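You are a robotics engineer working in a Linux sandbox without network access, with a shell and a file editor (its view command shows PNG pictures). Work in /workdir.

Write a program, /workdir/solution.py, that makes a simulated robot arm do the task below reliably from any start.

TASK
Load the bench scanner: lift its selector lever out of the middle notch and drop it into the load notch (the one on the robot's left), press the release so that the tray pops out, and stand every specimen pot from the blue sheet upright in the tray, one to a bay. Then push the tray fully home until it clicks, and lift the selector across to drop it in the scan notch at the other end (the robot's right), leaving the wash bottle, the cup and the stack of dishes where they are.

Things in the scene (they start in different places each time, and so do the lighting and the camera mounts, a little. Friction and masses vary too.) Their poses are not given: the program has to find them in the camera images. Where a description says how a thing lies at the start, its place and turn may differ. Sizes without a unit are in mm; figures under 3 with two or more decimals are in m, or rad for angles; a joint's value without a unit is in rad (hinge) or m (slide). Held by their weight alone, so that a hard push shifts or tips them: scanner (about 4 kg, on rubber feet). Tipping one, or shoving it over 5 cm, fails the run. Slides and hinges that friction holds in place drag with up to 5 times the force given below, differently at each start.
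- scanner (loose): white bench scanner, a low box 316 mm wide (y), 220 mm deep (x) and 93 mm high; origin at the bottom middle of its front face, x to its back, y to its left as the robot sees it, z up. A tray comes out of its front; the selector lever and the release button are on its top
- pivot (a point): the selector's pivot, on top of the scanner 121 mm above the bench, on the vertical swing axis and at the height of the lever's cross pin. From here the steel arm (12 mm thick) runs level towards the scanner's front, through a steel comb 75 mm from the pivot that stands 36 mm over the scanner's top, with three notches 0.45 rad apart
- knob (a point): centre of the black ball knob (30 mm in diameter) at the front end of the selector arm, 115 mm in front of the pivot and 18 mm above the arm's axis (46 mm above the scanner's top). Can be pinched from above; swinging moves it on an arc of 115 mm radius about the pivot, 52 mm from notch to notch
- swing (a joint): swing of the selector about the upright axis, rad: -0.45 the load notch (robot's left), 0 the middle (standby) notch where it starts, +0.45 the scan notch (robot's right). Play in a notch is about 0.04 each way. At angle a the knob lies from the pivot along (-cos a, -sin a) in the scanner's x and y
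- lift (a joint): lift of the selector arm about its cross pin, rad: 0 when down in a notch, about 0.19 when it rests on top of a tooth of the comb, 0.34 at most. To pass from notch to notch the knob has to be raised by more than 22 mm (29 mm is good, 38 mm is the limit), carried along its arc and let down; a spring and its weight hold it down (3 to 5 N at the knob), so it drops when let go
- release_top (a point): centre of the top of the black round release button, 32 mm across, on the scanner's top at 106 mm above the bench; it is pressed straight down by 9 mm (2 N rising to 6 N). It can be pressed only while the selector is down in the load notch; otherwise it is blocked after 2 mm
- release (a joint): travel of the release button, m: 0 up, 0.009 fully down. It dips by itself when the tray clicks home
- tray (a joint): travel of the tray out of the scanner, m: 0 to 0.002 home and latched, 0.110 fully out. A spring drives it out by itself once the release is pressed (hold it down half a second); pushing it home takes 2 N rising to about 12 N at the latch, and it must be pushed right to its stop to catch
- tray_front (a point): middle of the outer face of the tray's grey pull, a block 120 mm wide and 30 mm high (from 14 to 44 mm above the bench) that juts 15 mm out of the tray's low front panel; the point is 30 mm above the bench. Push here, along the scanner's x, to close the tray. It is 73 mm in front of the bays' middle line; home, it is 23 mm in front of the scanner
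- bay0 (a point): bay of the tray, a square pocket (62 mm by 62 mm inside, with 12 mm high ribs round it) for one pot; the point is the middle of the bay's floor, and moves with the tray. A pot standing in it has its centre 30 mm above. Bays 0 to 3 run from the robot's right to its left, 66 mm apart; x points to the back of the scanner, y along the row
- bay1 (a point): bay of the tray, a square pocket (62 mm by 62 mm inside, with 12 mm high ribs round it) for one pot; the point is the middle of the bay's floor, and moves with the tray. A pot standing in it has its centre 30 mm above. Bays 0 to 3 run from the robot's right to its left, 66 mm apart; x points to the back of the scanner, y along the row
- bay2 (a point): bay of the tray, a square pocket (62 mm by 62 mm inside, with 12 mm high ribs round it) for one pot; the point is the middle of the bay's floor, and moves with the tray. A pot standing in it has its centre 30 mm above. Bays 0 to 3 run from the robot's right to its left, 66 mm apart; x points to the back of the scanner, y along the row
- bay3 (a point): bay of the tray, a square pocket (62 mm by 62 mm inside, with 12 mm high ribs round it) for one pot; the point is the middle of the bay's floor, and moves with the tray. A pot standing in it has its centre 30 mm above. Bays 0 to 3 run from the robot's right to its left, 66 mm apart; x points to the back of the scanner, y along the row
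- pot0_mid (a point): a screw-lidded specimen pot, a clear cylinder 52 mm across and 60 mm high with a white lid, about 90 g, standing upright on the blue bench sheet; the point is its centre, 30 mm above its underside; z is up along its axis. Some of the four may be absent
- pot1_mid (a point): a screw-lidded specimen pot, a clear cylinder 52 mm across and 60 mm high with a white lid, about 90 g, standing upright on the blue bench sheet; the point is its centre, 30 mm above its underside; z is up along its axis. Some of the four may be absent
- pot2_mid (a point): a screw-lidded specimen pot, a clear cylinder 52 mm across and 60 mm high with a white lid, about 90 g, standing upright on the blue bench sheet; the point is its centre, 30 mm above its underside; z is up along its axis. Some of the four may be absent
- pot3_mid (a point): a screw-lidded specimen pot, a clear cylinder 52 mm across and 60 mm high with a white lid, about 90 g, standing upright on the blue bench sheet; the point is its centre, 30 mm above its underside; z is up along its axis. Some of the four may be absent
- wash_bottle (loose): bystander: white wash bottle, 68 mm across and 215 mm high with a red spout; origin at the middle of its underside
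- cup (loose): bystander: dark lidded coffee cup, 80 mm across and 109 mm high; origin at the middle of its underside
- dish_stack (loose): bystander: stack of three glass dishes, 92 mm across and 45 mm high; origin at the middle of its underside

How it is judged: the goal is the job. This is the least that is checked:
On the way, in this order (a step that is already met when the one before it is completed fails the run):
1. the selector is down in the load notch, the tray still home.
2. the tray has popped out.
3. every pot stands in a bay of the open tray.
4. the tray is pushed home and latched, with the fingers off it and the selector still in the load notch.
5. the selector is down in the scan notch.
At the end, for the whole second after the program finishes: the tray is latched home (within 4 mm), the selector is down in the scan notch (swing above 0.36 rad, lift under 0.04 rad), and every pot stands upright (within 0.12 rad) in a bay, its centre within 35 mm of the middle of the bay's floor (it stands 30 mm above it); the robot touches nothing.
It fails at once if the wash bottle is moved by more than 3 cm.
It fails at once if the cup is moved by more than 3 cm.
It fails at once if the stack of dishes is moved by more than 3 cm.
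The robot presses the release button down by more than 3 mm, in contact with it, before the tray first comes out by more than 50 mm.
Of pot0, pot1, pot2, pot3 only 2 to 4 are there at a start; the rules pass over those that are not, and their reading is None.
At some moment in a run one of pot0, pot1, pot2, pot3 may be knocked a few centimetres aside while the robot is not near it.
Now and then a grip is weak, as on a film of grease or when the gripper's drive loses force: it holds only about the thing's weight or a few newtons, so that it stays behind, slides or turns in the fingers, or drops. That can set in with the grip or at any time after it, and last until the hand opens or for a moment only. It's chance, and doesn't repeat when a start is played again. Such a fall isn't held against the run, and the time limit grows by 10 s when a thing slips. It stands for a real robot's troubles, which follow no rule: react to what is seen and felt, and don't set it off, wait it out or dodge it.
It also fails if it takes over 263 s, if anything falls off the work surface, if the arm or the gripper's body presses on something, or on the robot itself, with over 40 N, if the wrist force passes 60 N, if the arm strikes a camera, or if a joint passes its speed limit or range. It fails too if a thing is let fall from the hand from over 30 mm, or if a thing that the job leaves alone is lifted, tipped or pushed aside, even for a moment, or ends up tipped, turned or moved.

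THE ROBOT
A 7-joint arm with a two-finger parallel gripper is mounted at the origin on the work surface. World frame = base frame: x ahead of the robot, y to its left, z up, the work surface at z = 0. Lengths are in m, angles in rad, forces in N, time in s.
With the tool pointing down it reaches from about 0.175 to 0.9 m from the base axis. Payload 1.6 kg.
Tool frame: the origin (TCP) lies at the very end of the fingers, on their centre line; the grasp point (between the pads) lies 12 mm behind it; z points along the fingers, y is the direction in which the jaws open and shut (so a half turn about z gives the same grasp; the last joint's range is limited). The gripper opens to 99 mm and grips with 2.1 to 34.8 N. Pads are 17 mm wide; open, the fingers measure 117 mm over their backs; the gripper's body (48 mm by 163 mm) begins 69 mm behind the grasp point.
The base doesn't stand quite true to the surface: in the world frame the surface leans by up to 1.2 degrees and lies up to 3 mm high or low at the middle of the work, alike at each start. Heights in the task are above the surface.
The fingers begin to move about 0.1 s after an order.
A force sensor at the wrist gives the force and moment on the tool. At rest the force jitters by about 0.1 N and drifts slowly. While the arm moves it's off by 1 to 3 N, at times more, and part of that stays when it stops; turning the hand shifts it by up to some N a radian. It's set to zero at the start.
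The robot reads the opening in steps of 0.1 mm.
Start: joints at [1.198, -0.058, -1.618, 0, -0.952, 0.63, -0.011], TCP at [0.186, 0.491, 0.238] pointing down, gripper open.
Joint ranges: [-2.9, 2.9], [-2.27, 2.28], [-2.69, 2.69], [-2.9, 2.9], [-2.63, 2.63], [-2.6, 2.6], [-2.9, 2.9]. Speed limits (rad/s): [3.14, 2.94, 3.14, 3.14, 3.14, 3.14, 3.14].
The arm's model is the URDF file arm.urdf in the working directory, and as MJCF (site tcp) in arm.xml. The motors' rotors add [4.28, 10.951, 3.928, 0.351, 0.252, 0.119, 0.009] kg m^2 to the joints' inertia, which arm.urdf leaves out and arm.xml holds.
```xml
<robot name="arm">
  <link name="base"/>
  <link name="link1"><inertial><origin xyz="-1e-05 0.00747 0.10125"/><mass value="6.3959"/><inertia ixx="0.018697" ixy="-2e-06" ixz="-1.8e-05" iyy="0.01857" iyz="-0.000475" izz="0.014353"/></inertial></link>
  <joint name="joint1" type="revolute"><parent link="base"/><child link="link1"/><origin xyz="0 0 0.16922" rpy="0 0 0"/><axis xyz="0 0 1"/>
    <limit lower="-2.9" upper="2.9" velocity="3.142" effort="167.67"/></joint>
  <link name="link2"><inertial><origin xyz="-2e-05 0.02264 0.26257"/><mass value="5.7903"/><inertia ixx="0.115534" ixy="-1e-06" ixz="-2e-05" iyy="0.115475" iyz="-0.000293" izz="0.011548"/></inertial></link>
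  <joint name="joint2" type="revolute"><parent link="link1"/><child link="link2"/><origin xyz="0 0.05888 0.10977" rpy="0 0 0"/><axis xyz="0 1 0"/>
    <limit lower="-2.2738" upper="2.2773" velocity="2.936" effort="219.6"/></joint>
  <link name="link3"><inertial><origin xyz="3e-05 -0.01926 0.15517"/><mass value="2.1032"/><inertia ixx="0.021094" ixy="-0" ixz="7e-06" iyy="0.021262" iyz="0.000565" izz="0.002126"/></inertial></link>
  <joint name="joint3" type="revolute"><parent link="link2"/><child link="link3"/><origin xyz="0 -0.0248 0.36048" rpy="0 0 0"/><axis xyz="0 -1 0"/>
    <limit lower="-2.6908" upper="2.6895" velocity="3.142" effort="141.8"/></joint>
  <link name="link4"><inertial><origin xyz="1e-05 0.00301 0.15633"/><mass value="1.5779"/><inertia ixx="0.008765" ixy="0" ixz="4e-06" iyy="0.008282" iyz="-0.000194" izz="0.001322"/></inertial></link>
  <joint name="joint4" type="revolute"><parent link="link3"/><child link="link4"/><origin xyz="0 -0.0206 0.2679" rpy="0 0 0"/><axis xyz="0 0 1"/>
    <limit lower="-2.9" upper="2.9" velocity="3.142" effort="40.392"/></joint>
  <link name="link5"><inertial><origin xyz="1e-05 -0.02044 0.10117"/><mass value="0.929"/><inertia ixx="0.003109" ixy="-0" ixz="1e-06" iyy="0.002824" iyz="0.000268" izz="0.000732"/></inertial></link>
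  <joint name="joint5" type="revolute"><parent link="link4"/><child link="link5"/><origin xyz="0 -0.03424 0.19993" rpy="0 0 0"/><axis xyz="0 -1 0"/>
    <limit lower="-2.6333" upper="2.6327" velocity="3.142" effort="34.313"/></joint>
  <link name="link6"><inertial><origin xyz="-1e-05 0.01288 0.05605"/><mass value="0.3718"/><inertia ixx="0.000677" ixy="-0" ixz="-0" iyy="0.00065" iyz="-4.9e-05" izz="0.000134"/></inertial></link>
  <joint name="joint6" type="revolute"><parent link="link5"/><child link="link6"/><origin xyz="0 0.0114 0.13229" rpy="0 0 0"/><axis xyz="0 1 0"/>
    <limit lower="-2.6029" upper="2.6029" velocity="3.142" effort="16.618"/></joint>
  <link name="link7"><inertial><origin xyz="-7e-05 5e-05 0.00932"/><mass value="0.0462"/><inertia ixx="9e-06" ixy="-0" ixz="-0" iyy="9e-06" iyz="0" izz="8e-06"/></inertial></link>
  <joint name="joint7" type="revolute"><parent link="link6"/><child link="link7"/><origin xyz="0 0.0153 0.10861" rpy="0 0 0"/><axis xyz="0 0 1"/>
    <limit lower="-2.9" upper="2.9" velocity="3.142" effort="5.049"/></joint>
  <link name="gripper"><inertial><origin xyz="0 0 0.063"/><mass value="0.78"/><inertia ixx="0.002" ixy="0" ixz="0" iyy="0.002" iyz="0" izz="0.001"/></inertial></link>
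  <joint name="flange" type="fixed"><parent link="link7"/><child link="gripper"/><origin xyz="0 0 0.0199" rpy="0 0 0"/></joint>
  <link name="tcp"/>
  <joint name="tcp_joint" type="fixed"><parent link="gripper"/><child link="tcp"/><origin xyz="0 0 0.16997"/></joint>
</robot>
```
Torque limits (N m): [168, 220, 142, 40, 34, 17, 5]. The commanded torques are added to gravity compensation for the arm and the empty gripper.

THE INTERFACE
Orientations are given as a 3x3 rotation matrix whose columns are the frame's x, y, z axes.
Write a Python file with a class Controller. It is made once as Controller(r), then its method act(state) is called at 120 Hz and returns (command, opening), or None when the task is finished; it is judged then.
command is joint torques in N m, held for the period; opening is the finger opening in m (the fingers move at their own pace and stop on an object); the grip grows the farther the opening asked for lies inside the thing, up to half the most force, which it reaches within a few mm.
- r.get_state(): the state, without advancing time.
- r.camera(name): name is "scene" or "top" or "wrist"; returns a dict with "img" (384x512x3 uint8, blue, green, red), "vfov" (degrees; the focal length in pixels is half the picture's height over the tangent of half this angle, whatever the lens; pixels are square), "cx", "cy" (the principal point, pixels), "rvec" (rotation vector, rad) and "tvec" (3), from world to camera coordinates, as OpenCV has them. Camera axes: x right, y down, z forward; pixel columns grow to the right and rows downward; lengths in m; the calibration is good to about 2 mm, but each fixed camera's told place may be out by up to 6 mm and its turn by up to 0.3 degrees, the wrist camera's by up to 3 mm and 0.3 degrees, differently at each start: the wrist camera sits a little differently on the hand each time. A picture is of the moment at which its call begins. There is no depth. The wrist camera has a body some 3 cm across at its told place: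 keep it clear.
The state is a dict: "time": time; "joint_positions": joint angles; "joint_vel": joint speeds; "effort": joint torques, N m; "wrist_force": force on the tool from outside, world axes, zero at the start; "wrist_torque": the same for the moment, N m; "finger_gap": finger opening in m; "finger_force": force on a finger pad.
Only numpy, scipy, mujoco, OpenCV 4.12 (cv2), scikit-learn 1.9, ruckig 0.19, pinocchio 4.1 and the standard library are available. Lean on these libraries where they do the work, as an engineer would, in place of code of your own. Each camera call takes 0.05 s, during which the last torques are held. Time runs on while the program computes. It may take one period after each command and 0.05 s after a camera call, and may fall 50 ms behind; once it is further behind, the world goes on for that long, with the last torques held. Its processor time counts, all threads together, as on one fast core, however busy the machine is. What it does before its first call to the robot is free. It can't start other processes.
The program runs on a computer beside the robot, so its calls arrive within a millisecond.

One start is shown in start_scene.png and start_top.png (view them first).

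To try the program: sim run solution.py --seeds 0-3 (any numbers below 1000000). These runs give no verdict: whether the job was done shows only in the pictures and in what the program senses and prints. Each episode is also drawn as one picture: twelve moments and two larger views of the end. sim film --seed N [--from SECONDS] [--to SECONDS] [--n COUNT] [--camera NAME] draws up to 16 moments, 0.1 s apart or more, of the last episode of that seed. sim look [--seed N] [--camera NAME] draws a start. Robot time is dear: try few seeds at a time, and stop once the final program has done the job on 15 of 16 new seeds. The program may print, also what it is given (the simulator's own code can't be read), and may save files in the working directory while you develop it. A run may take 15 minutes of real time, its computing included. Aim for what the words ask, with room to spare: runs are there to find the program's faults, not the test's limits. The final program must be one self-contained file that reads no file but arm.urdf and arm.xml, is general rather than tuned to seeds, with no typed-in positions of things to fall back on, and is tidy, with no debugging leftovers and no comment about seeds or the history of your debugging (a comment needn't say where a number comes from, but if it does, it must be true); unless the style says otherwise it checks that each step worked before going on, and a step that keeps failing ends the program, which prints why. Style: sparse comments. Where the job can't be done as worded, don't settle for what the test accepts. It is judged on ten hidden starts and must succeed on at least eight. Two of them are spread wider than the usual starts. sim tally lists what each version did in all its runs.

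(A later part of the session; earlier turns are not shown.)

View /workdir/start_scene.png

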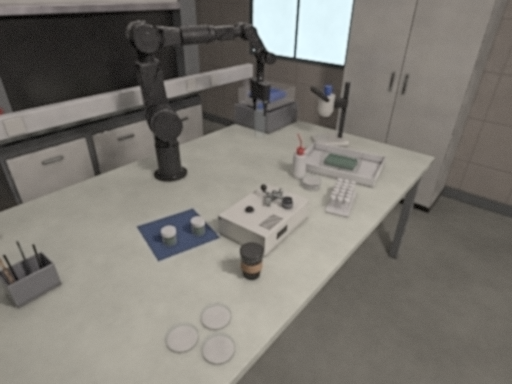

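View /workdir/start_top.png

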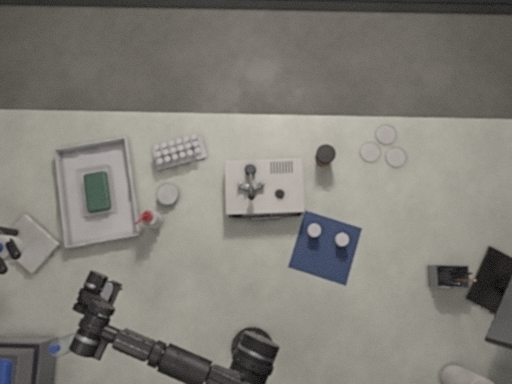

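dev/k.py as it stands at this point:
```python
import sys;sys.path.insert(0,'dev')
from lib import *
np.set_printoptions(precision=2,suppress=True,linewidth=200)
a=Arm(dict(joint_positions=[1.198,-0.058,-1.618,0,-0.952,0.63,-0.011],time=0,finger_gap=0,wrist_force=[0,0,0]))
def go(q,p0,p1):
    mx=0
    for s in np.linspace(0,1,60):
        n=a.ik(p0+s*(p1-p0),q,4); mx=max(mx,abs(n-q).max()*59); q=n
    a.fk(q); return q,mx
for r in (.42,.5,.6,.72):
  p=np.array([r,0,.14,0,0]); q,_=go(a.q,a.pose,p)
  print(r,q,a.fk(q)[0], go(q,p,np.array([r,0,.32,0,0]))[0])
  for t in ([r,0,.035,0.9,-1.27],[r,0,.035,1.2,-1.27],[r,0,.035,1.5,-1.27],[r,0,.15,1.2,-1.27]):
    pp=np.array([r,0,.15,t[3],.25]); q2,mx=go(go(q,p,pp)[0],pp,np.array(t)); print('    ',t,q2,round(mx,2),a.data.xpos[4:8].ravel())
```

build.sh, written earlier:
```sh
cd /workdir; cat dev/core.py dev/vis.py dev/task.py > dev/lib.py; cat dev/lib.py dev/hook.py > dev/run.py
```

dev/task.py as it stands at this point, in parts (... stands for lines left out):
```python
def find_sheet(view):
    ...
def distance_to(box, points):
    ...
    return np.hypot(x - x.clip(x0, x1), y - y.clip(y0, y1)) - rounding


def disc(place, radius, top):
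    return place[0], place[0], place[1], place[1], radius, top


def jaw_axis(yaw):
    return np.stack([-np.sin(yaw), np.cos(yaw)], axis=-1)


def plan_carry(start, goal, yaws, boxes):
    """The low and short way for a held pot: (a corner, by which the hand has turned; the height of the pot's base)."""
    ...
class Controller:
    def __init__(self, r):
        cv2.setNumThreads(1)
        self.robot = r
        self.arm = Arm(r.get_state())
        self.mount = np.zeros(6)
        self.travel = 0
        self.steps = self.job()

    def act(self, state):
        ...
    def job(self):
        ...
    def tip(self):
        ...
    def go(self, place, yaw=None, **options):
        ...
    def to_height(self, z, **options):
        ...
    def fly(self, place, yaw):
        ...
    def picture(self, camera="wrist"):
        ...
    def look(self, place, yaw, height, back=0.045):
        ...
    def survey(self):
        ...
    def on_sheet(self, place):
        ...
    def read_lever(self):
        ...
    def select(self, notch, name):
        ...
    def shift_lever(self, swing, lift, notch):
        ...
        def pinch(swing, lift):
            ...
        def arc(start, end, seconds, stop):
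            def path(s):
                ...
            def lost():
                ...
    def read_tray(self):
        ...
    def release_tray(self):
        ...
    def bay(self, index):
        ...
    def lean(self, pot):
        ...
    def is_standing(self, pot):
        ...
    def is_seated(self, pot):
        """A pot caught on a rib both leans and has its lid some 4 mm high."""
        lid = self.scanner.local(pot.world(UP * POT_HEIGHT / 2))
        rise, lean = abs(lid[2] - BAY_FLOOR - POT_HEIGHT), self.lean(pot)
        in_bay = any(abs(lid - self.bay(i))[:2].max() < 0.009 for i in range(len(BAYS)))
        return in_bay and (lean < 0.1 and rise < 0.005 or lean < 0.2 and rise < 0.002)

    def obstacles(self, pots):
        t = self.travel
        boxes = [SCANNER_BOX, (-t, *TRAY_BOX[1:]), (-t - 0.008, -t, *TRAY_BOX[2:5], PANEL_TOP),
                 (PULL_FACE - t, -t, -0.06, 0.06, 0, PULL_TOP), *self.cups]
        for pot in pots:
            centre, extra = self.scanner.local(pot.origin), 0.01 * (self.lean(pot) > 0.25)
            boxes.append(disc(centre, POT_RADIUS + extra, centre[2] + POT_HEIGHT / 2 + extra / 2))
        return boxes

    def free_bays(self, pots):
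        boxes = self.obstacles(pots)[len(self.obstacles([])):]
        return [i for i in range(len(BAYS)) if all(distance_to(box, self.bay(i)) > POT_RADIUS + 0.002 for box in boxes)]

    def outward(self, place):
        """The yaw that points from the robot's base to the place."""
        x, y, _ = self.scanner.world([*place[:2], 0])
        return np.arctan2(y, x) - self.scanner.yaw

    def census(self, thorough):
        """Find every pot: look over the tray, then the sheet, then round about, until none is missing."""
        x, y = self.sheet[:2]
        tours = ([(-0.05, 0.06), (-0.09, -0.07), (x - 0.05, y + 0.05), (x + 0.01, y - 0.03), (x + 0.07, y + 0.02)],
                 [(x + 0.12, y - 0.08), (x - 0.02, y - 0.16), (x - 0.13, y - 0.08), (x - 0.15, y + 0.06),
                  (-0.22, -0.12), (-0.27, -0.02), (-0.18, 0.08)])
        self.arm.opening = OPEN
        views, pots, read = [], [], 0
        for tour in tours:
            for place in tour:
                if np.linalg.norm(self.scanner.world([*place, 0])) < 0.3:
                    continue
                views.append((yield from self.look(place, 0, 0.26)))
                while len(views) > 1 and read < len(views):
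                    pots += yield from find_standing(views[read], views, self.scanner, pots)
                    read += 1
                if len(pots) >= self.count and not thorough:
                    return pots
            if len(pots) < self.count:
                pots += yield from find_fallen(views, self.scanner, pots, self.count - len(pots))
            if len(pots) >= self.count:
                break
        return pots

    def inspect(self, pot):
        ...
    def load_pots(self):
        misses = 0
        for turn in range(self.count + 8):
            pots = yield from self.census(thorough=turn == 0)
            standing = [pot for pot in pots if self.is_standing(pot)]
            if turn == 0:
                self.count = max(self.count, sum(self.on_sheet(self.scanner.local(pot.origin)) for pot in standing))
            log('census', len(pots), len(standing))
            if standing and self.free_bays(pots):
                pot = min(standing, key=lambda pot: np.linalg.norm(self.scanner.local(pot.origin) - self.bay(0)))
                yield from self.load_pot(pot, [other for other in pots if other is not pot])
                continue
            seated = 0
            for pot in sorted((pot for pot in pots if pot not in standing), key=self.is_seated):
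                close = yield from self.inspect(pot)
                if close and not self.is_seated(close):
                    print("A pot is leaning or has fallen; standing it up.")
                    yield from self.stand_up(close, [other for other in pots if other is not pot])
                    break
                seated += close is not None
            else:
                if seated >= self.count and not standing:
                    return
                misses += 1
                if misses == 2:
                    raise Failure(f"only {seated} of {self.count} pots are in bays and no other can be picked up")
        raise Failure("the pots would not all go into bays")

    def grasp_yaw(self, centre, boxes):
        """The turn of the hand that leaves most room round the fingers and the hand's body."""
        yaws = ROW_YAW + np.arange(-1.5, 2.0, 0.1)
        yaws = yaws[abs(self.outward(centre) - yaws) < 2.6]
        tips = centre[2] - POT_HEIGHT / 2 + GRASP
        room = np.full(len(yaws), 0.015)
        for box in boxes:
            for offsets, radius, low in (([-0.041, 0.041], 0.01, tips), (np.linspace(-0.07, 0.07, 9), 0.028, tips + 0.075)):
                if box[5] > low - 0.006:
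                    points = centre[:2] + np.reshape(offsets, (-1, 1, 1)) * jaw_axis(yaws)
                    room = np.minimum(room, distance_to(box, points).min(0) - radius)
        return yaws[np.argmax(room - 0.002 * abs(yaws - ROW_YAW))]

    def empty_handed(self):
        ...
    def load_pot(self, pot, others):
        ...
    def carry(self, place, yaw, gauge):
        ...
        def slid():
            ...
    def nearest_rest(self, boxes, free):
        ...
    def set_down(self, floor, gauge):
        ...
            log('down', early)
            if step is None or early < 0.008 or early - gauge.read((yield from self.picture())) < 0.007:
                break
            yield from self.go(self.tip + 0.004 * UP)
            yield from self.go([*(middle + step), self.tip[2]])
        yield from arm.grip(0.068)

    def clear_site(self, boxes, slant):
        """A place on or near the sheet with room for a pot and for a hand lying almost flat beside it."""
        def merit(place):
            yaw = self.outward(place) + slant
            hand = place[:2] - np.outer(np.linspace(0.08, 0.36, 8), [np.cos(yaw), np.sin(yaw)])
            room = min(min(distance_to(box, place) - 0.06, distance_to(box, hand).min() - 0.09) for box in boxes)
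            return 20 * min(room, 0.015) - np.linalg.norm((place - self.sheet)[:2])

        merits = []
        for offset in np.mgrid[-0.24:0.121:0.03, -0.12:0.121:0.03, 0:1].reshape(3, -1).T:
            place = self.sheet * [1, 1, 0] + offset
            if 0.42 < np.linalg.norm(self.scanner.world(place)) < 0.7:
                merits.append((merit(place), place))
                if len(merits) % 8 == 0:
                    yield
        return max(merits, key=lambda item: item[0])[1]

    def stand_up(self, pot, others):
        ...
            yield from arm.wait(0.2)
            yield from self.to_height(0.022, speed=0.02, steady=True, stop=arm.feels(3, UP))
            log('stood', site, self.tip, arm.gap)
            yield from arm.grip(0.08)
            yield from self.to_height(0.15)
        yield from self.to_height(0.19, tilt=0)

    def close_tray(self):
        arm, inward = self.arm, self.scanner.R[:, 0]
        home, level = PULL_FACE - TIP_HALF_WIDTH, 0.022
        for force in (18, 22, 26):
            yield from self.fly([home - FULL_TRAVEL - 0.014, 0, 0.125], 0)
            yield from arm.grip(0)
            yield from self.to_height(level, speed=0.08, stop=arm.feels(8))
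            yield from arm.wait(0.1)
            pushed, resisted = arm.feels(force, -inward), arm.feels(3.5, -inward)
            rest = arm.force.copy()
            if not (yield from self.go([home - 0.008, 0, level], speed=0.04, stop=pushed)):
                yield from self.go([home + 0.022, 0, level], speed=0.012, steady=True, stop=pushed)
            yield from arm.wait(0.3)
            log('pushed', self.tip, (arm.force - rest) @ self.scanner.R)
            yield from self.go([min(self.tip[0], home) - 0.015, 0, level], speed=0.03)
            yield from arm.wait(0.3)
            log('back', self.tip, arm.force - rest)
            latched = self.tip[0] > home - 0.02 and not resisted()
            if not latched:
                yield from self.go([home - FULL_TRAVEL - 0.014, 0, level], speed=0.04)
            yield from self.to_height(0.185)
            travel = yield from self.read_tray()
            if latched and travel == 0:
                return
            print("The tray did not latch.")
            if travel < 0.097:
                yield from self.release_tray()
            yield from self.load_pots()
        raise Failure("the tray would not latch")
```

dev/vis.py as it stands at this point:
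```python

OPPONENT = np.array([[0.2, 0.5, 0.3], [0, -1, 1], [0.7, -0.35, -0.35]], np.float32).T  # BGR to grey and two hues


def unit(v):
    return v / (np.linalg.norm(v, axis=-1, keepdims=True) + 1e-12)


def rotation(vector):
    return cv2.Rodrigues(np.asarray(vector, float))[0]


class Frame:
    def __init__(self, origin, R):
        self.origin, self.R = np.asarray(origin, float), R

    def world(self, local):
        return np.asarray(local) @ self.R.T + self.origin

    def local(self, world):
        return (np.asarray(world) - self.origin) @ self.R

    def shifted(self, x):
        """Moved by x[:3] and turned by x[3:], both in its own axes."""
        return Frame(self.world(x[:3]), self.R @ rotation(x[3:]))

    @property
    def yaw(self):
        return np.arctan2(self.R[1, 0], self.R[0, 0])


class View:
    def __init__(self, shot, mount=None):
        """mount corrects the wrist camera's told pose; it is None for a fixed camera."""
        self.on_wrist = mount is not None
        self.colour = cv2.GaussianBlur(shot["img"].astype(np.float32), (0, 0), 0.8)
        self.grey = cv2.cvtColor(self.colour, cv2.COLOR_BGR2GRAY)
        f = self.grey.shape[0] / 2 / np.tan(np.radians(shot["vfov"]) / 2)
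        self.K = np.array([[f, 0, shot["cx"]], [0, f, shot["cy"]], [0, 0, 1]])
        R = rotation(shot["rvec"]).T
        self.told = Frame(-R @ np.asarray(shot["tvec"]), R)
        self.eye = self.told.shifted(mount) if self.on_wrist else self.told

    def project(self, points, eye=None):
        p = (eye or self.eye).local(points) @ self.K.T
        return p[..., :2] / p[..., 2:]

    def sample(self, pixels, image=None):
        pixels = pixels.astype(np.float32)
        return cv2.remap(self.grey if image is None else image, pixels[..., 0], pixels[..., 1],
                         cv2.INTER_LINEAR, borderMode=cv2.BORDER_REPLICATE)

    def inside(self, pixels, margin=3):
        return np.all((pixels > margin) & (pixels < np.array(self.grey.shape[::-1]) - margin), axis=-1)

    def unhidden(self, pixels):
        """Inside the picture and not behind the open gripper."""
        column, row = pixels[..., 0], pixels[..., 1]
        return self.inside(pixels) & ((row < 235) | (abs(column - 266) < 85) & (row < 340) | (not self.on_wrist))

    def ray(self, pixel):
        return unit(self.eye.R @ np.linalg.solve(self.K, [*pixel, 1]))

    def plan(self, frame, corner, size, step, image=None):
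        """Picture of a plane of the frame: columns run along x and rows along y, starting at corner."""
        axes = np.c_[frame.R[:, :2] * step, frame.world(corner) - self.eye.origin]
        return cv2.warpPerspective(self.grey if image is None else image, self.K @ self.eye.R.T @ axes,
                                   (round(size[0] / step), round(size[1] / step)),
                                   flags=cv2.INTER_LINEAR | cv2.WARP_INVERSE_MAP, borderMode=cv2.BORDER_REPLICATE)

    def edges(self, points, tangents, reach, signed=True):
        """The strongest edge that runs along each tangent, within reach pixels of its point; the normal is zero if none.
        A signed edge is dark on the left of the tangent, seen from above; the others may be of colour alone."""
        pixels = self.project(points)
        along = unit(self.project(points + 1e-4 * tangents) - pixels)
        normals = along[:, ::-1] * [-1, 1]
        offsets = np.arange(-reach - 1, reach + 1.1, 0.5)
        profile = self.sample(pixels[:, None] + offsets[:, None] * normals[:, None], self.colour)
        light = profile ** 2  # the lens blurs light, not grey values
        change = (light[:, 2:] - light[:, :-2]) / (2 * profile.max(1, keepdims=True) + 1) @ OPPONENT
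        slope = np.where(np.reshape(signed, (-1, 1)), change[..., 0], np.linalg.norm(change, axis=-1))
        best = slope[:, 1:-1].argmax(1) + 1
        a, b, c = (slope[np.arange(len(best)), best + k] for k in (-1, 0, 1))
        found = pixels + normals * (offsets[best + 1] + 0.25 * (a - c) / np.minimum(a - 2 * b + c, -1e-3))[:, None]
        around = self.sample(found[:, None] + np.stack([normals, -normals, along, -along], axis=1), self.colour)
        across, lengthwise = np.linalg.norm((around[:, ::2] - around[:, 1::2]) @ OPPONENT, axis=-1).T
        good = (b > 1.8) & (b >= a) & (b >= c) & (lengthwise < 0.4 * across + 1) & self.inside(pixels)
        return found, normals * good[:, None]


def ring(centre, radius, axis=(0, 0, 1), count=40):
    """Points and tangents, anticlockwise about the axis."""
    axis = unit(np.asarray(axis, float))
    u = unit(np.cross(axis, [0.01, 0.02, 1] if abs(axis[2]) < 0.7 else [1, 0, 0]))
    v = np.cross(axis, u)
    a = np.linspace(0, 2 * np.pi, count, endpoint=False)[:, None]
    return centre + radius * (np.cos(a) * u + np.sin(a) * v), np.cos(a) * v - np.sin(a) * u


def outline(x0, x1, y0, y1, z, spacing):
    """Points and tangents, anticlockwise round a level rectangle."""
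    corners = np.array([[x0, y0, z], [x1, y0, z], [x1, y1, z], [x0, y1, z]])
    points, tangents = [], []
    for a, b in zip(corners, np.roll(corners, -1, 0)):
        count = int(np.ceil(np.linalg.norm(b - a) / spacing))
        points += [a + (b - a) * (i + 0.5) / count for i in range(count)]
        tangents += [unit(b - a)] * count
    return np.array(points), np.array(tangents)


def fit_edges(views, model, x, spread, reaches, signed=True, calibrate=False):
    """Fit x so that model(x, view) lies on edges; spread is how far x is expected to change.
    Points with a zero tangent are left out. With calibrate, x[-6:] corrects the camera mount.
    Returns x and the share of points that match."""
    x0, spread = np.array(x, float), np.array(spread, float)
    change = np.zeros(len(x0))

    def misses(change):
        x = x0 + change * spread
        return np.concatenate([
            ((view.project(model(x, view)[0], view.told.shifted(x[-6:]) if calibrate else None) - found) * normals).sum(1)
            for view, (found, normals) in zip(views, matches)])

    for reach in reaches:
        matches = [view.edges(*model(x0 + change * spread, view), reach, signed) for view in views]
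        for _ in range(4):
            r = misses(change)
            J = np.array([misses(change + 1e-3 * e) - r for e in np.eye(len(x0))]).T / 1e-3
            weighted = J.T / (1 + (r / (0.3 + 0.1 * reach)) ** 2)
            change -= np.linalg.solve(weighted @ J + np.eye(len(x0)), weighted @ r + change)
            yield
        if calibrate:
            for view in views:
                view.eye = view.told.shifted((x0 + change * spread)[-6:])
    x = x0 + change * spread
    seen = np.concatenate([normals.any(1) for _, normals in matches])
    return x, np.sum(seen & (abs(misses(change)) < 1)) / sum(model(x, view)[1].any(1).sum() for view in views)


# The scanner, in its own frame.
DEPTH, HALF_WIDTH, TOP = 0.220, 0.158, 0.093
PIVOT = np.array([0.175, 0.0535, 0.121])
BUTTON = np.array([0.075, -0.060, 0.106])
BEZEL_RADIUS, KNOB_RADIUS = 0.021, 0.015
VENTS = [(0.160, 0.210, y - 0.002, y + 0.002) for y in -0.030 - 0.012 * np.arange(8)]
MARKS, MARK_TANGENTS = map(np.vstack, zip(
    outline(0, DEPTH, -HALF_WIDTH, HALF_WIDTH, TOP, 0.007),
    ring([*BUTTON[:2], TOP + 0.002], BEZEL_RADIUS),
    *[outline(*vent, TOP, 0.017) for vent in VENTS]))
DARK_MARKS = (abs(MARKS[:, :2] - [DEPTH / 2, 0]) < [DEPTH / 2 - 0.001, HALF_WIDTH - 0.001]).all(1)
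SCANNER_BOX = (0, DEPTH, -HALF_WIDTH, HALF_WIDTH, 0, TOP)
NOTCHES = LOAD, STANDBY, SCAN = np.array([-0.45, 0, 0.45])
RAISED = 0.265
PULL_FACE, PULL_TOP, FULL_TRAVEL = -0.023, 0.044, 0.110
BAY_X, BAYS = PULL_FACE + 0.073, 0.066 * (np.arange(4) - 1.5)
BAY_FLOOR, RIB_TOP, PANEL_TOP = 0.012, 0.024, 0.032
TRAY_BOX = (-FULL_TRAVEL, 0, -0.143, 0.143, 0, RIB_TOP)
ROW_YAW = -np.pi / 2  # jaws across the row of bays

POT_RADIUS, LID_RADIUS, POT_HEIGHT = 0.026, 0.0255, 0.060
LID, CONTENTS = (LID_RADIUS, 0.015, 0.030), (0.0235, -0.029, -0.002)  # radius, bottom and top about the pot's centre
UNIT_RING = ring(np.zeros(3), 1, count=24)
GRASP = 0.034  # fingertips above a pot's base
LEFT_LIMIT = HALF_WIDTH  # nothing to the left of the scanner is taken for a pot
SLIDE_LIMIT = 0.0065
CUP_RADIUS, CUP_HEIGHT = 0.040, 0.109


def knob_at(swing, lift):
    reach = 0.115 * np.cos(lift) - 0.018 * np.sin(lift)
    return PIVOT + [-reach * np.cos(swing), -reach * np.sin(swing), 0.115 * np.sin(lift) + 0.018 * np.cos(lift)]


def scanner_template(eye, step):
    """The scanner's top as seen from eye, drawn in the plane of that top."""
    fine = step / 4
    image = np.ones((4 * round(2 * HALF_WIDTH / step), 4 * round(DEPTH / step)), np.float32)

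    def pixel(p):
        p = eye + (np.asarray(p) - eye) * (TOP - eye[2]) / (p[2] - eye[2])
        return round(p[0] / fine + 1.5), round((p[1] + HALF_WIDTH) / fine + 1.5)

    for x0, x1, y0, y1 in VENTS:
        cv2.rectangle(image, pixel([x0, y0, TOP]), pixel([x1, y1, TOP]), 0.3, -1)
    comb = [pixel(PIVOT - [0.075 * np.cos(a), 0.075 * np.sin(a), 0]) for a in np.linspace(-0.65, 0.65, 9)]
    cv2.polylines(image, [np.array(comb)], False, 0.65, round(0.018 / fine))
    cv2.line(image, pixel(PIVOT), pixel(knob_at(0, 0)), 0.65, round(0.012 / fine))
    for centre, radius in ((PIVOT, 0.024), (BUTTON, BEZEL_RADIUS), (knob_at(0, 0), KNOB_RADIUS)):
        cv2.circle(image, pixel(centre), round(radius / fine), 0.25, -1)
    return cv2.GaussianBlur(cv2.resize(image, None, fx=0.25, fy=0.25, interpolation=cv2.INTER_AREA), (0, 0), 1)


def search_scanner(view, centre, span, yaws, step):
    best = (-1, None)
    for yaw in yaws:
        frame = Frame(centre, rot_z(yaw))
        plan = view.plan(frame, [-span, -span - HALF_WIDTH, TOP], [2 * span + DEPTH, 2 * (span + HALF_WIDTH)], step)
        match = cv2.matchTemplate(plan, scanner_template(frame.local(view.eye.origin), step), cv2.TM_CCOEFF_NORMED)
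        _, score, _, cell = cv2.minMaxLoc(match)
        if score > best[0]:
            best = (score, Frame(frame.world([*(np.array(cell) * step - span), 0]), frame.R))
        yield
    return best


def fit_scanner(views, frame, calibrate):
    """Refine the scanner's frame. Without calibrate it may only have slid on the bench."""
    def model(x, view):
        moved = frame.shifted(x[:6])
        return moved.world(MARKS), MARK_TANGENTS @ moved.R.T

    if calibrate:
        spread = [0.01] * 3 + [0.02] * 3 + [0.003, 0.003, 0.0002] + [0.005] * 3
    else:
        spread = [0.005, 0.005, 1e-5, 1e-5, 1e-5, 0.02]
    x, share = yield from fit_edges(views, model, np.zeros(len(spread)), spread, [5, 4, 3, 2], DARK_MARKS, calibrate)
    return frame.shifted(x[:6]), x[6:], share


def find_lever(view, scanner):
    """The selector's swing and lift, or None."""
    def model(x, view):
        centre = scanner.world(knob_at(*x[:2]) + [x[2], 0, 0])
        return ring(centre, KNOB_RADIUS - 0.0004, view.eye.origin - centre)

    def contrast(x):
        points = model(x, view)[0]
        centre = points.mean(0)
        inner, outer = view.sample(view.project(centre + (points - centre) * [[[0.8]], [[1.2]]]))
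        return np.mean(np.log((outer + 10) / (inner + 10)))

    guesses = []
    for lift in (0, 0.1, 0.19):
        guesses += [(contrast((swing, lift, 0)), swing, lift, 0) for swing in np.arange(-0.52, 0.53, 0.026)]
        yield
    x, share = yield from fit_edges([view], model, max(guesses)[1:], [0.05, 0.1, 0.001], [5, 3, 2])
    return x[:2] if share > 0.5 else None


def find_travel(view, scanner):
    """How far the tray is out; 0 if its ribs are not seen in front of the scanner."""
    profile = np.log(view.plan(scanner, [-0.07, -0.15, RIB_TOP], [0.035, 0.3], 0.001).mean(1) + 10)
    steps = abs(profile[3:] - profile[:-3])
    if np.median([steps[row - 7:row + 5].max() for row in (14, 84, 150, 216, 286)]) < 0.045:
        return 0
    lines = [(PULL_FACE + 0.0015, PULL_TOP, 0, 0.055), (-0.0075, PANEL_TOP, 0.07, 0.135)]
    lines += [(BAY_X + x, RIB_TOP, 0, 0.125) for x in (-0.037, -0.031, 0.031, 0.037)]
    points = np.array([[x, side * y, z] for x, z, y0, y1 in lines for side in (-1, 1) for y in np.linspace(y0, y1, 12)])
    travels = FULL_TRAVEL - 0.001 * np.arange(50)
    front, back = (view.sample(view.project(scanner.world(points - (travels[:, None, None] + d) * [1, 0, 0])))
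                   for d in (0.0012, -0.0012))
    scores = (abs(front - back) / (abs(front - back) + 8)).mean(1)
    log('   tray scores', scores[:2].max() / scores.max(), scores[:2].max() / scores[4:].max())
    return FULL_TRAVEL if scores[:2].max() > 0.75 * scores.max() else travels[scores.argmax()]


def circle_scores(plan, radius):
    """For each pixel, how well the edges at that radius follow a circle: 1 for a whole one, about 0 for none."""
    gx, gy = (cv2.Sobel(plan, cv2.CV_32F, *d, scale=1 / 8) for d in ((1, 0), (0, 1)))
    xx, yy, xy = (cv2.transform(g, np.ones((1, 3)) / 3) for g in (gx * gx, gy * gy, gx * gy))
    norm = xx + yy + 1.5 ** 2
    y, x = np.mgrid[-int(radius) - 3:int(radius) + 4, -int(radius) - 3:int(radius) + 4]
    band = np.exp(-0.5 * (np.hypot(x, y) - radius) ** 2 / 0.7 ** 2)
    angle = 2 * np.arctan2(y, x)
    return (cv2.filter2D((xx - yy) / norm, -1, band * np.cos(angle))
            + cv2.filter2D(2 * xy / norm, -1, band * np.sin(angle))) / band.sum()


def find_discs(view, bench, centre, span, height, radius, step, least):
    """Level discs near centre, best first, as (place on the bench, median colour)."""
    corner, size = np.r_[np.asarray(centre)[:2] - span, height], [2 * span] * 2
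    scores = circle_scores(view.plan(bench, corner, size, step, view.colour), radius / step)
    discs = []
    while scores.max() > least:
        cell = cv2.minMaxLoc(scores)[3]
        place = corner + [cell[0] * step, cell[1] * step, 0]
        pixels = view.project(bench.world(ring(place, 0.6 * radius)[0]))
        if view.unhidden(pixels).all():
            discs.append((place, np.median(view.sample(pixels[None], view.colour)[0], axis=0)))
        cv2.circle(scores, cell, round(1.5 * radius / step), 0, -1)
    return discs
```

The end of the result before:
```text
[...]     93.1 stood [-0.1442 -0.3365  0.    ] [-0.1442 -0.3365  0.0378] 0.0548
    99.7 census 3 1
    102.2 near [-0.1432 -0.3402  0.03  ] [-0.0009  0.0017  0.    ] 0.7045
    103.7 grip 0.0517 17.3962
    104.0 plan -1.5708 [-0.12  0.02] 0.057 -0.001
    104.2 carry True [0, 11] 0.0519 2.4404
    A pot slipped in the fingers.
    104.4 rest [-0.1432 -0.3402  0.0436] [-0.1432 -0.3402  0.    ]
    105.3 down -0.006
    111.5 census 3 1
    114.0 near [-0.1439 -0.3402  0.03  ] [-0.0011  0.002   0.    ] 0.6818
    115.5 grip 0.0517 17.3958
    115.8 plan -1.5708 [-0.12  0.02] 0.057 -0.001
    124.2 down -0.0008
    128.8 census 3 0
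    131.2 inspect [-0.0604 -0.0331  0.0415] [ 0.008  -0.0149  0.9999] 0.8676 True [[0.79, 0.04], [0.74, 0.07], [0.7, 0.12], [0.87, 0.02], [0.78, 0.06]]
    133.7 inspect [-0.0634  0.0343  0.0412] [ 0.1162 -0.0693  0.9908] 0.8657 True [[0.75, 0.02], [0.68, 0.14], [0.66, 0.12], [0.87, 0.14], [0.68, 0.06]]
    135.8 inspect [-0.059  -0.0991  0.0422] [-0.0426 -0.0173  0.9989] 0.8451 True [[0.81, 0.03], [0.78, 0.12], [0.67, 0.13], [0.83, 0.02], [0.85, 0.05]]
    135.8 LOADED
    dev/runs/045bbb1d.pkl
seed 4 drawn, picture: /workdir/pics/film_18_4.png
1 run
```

```bash
cd /workdir && python - <<'E'
s=open('dev/task.py').read()
a=s.index("            if standing and self.free_bays(pots):"); b=s.index("    def grasp_yaw")
s=s[:a]+'''            suspects = sorted((pot for pot in pots if pot not in standing), key=self.is_seated)
            can_load = standing and self.free_bays(pots)
            if can_load:
                suspects = [pot for pot in suspects
                            if not self.is_seated(pot) and distance_to(TRAY_BOX, self.scanner.local(pot.origin)) < 0]
            seated = 0
            for pot in suspects:
                close = yield from self.inspect(pot)
                if close and not self.is_seated(close):
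                    print("A pot is leaning or has fallen; standing it up.")
                    yield from self.recover(close, without(pots, pot))
                    break
                seated += close is not None
            else:
                if can_load:
                    pot = min(standing, key=lambda pot: np.linalg.norm(self.scanner.local(pot.origin) - self.bay(0)))
                    yield from self.load_pot(pot, without(pots, pot))
                elif seated >= self.count and not standing:
                    return
                elif (misses := misses + 1) == 2:
                    raise Failure(f"only {seated} of {self.count} pots are in bays and no other can be picked up")
        raise Failure("the pots would not all go into bays")

'''+s[b:]
s=s.replace("def jaw_axis","def without(pots, pot):\n    return [other for other in pots if other is not pot]\n\n\ndef jaw_axis")
s=s.replace('''        for pot in pots:
            centre, extra = self.scanner.local(pot.origin), 0.01 * (self.lean(pot) > 0.25)
            boxes.append(disc(centre, POT_RADIUS + extra, centre[2] + POT_HEIGHT / 2 + extra / 2))
        return boxes
''','''        return boxes + [self.pot_box(pot) for pot in pots]
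''').replace("    def obstacles(self",'''    def pot_box(self, pot):
        centre, extra = self.scanner.local(pot.origin), 0.01 * (self.lean(pot) > 0.25)
        return disc(centre, POT_RADIUS + extra, centre[2] + POT_HEIGHT / 2 + extra / 2)

    def obstacles(self''').replace('''        boxes = self.obstacles(pots)[len(self.obstacles([])):]
        return [i for i in range(len(BAYS)) if all(distance_to(box, self.bay(i)) > POT_RADIUS + 0.002 for box in boxes)]
''','''        return [i for i in range(len(BAYS))
                if all(distance_to(self.pot_box(pot), self.bay(i)) > POT_RADIUS + 0.002 for pot in pots)]
''')
s=s.replace("tours = ([(-0.05, 0.06), (-0.09, -0.07), (x - 0.05","tours = ([(-0.05, 0.06), (-0.09, -0.07), *self.last_site,\n                  (x - 0.05").replace("        self.travel = 0\n","        self.travel = 0\n        self.last_site = []\n")
a=s.index("    def clear_site"); b=s.index("    def close_tray")
s=s[:a]+'''    def clear_site(self, boxes):
        """A place on or near the sheet with room for a pot and for a hand lying almost flat beside it."""
        places = self.sheet * [1, 1, 0] + np.mgrid[-0.24:0.121:0.02, -0.18:0.181:0.02, 0:1].reshape(3, -1).T
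        places = places[abs(np.linalg.norm(self.scanner.world(places), axis=1) - 0.54) < 0.16]
        yaws = self.outward(places) + SLANT
        hand = places[:, :2] - np.linspace(0.08, 0.36, 8)[:, None, None] * np.c_[np.cos(yaws), np.sin(yaws)]
        room = np.min([np.minimum(distance_to(box, places) - 0.06, distance_to(box, hand).min(0) - 0.09)
                       for box in boxes], axis=0)
        log('room', room.max())
        return places[np.argmax(20 * room.clip(max=0.015) - np.linalg.norm(places - self.sheet, axis=1))]

    def tilted_grasp(self, pot, others):
        """How to take a pot in any pose: (fingertips, direction back along the hand, yaw, tilt, the pot's lean)."""
        centre, axis = self.scanner.local(pot.origin), pot.R[:, 2] @ self.scanner.R
        if self.lean(pot) < 0.6:
            yaw = self.grasp_yaw(centre, self.obstacles(others))
            lean = np.arctan2(axis[0] * np.cos(yaw) + axis[1] * np.sin(yaw), axis[2])
        else:
            turn = np.arctan2(axis[1], axis[0]) - self.outward(centre)
            yaw = self.outward(centre) + np.clip((turn + np.pi) % (2 * np.pi) - np.pi, -2.7, 2.7)
            lean = self.lean(pot)
        tilt = np.clip(lean, -0.25, 0.25)
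        back = -hand_rotation(yaw, tilt)[:, 2]
        return centre + (0.003 + 0.012 * np.cos(lean - tilt)) * axis - 0.011 * back, back, yaw, tilt, lean

    def recover(self, pot, others):
        """Stand a leaning or lying pot on the bench, having first moved any pot that is in the fingers' way."""
        tips, back, yaw, _, _ = self.tilted_grasp(pot, others)
        fingers = np.array([(tips + up * back)[:2] + side * jaw_axis(yaw) for up in (0, 0.03) for side in (-0.04, 0.04)])
        for other in others:
            if self.lean(other) < 0.6 and distance_to(self.pot_box(other), fingers).min() < 0.007:
                others = without(others, other)
                others.append((yield from self.stand_up(other, others + [pot])))
        yield from self.stand_up(pot, others)

    def stand_up(self, pot, others):
        """Take the pot, turn it upright about the jaws' axis and stand it on the bench. Returns its intended frame."""
        arm = self.arm
        tips, back, yaw, tilt, lean = self.tilted_grasp(pot, others)
        site = self.clear_site(self.obstacles(others))
        self.last_site = [site[:2]]
        arm.opening = 0.074
        yield from self.fly(tips + 0.11 * back, yaw)
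        yield from self.go(tips + 0.05 * back, tilt=tilt)
        yield from self.go(tips, speed=0.04, stop=arm.feels(7))
        yield from arm.grip(0.04)
        log('taken', self.tip - tips, arm.gap, yaw, lean)
        yield from self.to_height(0.15, speed=0.08)
        if not self.empty_handed():
            yield from self.go([*site[:2], 0.15], self.outward(site) + SLANT, speed=0.12)
            yield from self.to_height(0.09, tilt=max(tilt - lean, -STEEPEST_TILT))
            yield from self.to_height(0.06, stop=arm.feels(7, UP))
            yield from arm.wait(0.2)
            yield from self.to_height(0.022, speed=0.02, steady=True, stop=arm.feels(3, UP))
            log('stood', site, self.tip, arm.gap)
            yield from arm.grip(0.08)
            yield from self.to_height(0.15)
        yield from self.to_height(0.19, tilt=0)
        return Frame(self.scanner.world(site + UP * POT_HEIGHT / 2), self.scanner.R)

'''+s[b:]
s=s.replace('''        x, y, _ = self.scanner.world([*place[:2], 0])
        return np.arctan2(y, x) - self.scanner.yaw
''','''        x, y, _ = self.scanner.world(place).T
        return np.arctan2(y, x) - self.scanner.yaw
''')
open('dev/task.py','w').write(s)
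s=open('dev/vis.py').read().replace("SLIDE_LIMIT =","SLANT, STEEPEST_TILT = 1.1, 1.27  # a hand tilted straight towards the base would cross a wrist singularity\nSLIDE_LIMIT ="); open('dev/vis.py','w').write(s)
E
sh dev/build.sh; sed -i 's/for r in .*/for r in (.38,.7):/; s/for t in (.*/for t in ([r,0,.035,1.1,-1.27],[r,0,.02,2.7,.25],[r,0,.02,-2.7,.25],[r,0,.02,2.3,.25],[r,0,.035,1.1,0.3]):/' dev/k.py; python dev/k.py
(cat dev/run.py dev/inj.py; echo "INJ=[(lambda p,g:knob(g) and p[1]>.072,.045,.5),(lambda p,g:pot(g) and p[1]>-.09 and p[2]<.08,.056,.045),(lambda p,g:pot(g) and p[1]>-.14 and p[2]>.065,.056,.5),(lambda p,g:knob(g) and p[1]<.085 and p[2]>.15,.045,.5)]") > dev/run_s.py; sim run dev/run_s.py --seeds 2 > dev/o.txt;  grep -v "carry False\|pinch\|refit\|  standing" dev/o.txt
```

```text
0.38 [-0.02 -0.45 -2.13 -0.   -0.89  0.57 -0.02] [0.38 0.   0.14] [-0.02 -0.47 -1.79 -0.   -1.07  0.75 -0.02]
     [0.38, 0, 0.035, 1.1, -1.27] [-1.06  0.32 -2.26  0.92 -0.96  0.64 -2.68] 2.22 [ 0.14 -0.22  0.39  0.16 -0.3   0.21  0.24 -0.25  0.12  0.3  -0.16  0.09]
     [0.38, 0, 0.02, 2.7, 0.25] [ 0.12 -0.57 -2.49 -0.16 -0.66  0.34 -2.51] 0.28 [0.06 0.02 0.49 0.25 0.01 0.42 0.32 0.02 0.31 0.34 0.02 0.2 ]
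     [0.38, 0, 0.02, -2.7, 0.25] [-0.16 -0.57 -2.49  0.17 -0.67  0.35  2.46] 0.28 [ 0.06  0.    0.49  0.24 -0.06  0.42  0.31 -0.05  0.31  0.34 -0.02  0.2 ]
     [0.38, 0, 0.02, 2.3, 0.25] [ 0.21 -0.46 -2.43 -0.25 -0.69  0.37 -1.98] 0.27 [0.08 0.03 0.5  0.27 0.04 0.43 0.34 0.04 0.31 0.35 0.04 0.2 ]
     [0.38, 0, 0.035, 1.1, 0.3] [ 0.22 -0.11 -2.11 -0.24 -0.83  0.51 -0.8 ] 0.24 [0.2  0.06 0.53 0.38 0.07 0.45 0.42 0.06 0.32 0.41 0.05 0.22]
0.7 [-0.01  0.47 -1.21 -0.   -0.89  0.57 -0.01] [0.7  0.   0.14] [-0.01  0.44 -0.9  -0.   -1.04  0.77 -0.01]
     [0.7, 0, 0.035, 1.1, -1.27] [-0.59  0.77 -1.59  1.27 -0.88  0.56 -2.35] 1.79 [ 0.37 -0.24  0.35  0.46 -0.31  0.19  0.56 -0.25  0.11  0.62 -0.16  0.09]
     [0.7, 0, 0.02, 2.7, 0.25] [ 0.06  0.4  -1.59 -0.15 -0.63  0.31 -2.57] 0.17 [0.38 0.04 0.5  0.57 0.01 0.43 0.64 0.02 0.31 0.66 0.02 0.2 ]
     [0.7, 0, 0.02, -2.7, 0.25] [-0.08  0.4  -1.59  0.15 -0.63  0.31  2.55] 0.17 [ 0.38 -0.02  0.5   0.56 -0.06  0.42  0.63 -0.05  0.31  0.66 -0.02  0.2 ]
     [0.7, 0, 0.02, 2.3, 0.25] [ 0.1   0.45 -1.52 -0.24 -0.68  0.36 -2.09] 0.16 [0.4  0.06 0.5  0.59 0.04 0.43 0.65 0.04 0.31 0.67 0.04 0.2 ]
     [0.7, 0, 0.035, 1.1, 0.3] [ 0.13  0.71 -1.11 -0.25 -0.91  0.59 -0.93] 0.15 [0.49 0.08 0.49 0.69 0.07 0.44 0.74 0.06 0.32 0.73 0.05 0.22]
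seed 2: ran (190.4 s)
  peaks (forces smoothed over 0.04 s; joint_speed as a share of its limit): {'wrist_N': 20.09, 'joint_speed': 0.64}
  printed:
    10.3 scanner 0.8163 0.8062 [ 0.4878  0.028  -0.0012] -0.2293 [-0.0003  0.0016  1.    ] [ 0.0002 -0.0017 -0.     -0.0012 -0.0031 -0.002 ]
    10.4 pots 3 [ 0.0804 -0.3282  0.0006] 3 cups [[0.3424, 0.3424, -0.2382, -0.2382, 0.046, 0.109]]
    12.5 lever [-0.0073  0.0053]
    15.2 INJECT [0.0704 0.0723 0.1575]
    16.0 carried True 0.0267 [-1.3944 -0.0853  0.2003]
    The knob slipped or caught; trying again.
    18.3 lever [-0.4738  0.0117]
    21.8 pressed [ 0.075  -0.06    0.0978] [-1.8928 -1.3737 11.6986]
    24.4    tray scores 1.0 1.0521
    24.4 travel 0.11
    30.8 census 3 3
    33.3 near [ 0.0385 -0.2655  0.03  ] [-0.0002 -0.0004  0.    ] 0.78
    34.8 grip 0.0517 17.3967
    35.1 plan -1.5708 [-0.06 -0.16] 0.037 0.0
    38.5 INJECT [-0.06   -0.0891  0.071 ]
    38.8 carry True [0, 0, 1, 1, 1, 1, 17] 0.0516 17.3988
    A pot slipped in the fingers.
    39.0 rest [-0.06   -0.0434  0.071 ] [-0.06  -0.033  0.012]
    40.0 down 0.0148
    47.4 census 3 2
    49.8 near [ 0.1469 -0.2766  0.03  ] [-0.0011 -0.0036 -0.    ] 0.75
    51.4 grip 0.0517 17.3958
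    51.6 plan -1.5708 [-0.04 -0.18] 0.0856 0.001
    56.2 INJECT [-0.0438 -0.1391  0.1196]
    56.9 carry True [0, 0, 1, 0, 0, -5, -2, 19] 0.0472 0.0
    A pot slipped in the fingers.
    66.7   fallen 0.1041 [-0.063  -0.0941  0.0408] [-0.0783 -0.0809  0.0486] [-0.7734  0.5342  0.3413] 0.5571 3
    66.7 census 3 1
    69.2 near [ 0.1255 -0.4008  0.03  ] [-0.0004 -0.0003  0.    ] 0.84
    70.7 grip 0.0517 17.3958
    71.0 plan -1.5708 [-0.24 -0.02] 0.0626 0.0
    83.2 down 0.0015
    93.3   fallen 0.1042 [-0.0629 -0.0943  0.0408] [-0.0782 -0.0805  0.0484] [-0.7798  0.5235  0.3433] 0.5261 3
    93.3 census 3 0
    96.5 inspect [-0.0785 -0.0809  0.0496] [-0.7764  0.5243  0.3498] 0.5352 False [[0.54, 1.21], [0.36, 1.22], [0.42, 1.18], [0.28, 1.56], [0.49, 1.2]]
    A pot is leaning or has fallen; standing it up.
    96.5 room 0.3076
    101.1 taken [-0. -0.  0.] 0.0517 -2.2708 0.0052
    108.2 stood [ 0.0804 -0.3282  0.    ] [ 0.0804 -0.3282  0.0328] 0.0517
    109.8 room 0.214
    114.1 taken [-0.  0.  0.] 0.0517 2.5477 1.2134
    122.3 stood [-0.0196 -0.3482  0.    ] [-0.0196 -0.3482  0.0352] 0.0517
    132.3 census 3 2
    134.8 near [-0.0257 -0.353   0.03  ] [ 0.0007  0.     -0.    ] 0.58
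    136.3 grip 0.0517 17.3947
    136.6 plan -1.5708 [-0.04 -0.24] 0.037 0.0
    142.3 down 0.0005
    149.7 census 3 1
    152.2 near [ 0.0809 -0.328   0.03  ] [-0.0008  0.0007 -0.    ] 0.86
    153.7 grip 0.0517 17.3951
    154.0 plan -1.5708 [-0.04 -0.2 ] 0.037 0.0
    159.2 down 0.0012
    163.8 census 3 0
    166.3 inspect [-0.0621  0.0344  0.0428] [ 0.0888 -0.0295  0.9956] 0.8462 True [[0.76, 0.04], [0.85, 0.09], [0.75, 0.04], [0.84, 0.1], [0.68, 0.05]]
    168.5 inspect [-0.0619 -0.0332  0.0422] [0.0833 0.0125 0.9964] 0.8806 True [[0.81, 0.01], [0.87, 0.02], [0.8, 0.04], [0.88, 0.08], [0.82, 0.01]]
    170.6 inspect [-0.06   -0.0984  0.0423] [ 0.0114 -0.0145  0.9998] 0.8592 True [[0.86, 0.02], [0.79, 0.03], [0.64, 0.14], [0.84, 0.06], [0.82, 0.02]]
    178.0 pushed [-0.0234 -0.      0.022 ] [-15.5052   7.8201   5.3177]
    179.0 back [-0.045 -0.     0.022] [ 0.2765 -0.179   0.0086]
    180.0 INJECT [-0.0727 -0.      0.1988]
    180.5 travel 0
    181.8 lever [-0.4738  0.0119]
    186.0 carried False 0.029 [ 5.3409  0.4974 -7.5337]
    189.1 lever [ 0.4489 -0.0049]
    Done at 189 s: 3 pots loaded, tray latched, selector in the scan notch.
    dev/runs/0418028a.pkl
seed 2 drawn, picture: /workdir/pics/film_19_2.png
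1 run
```

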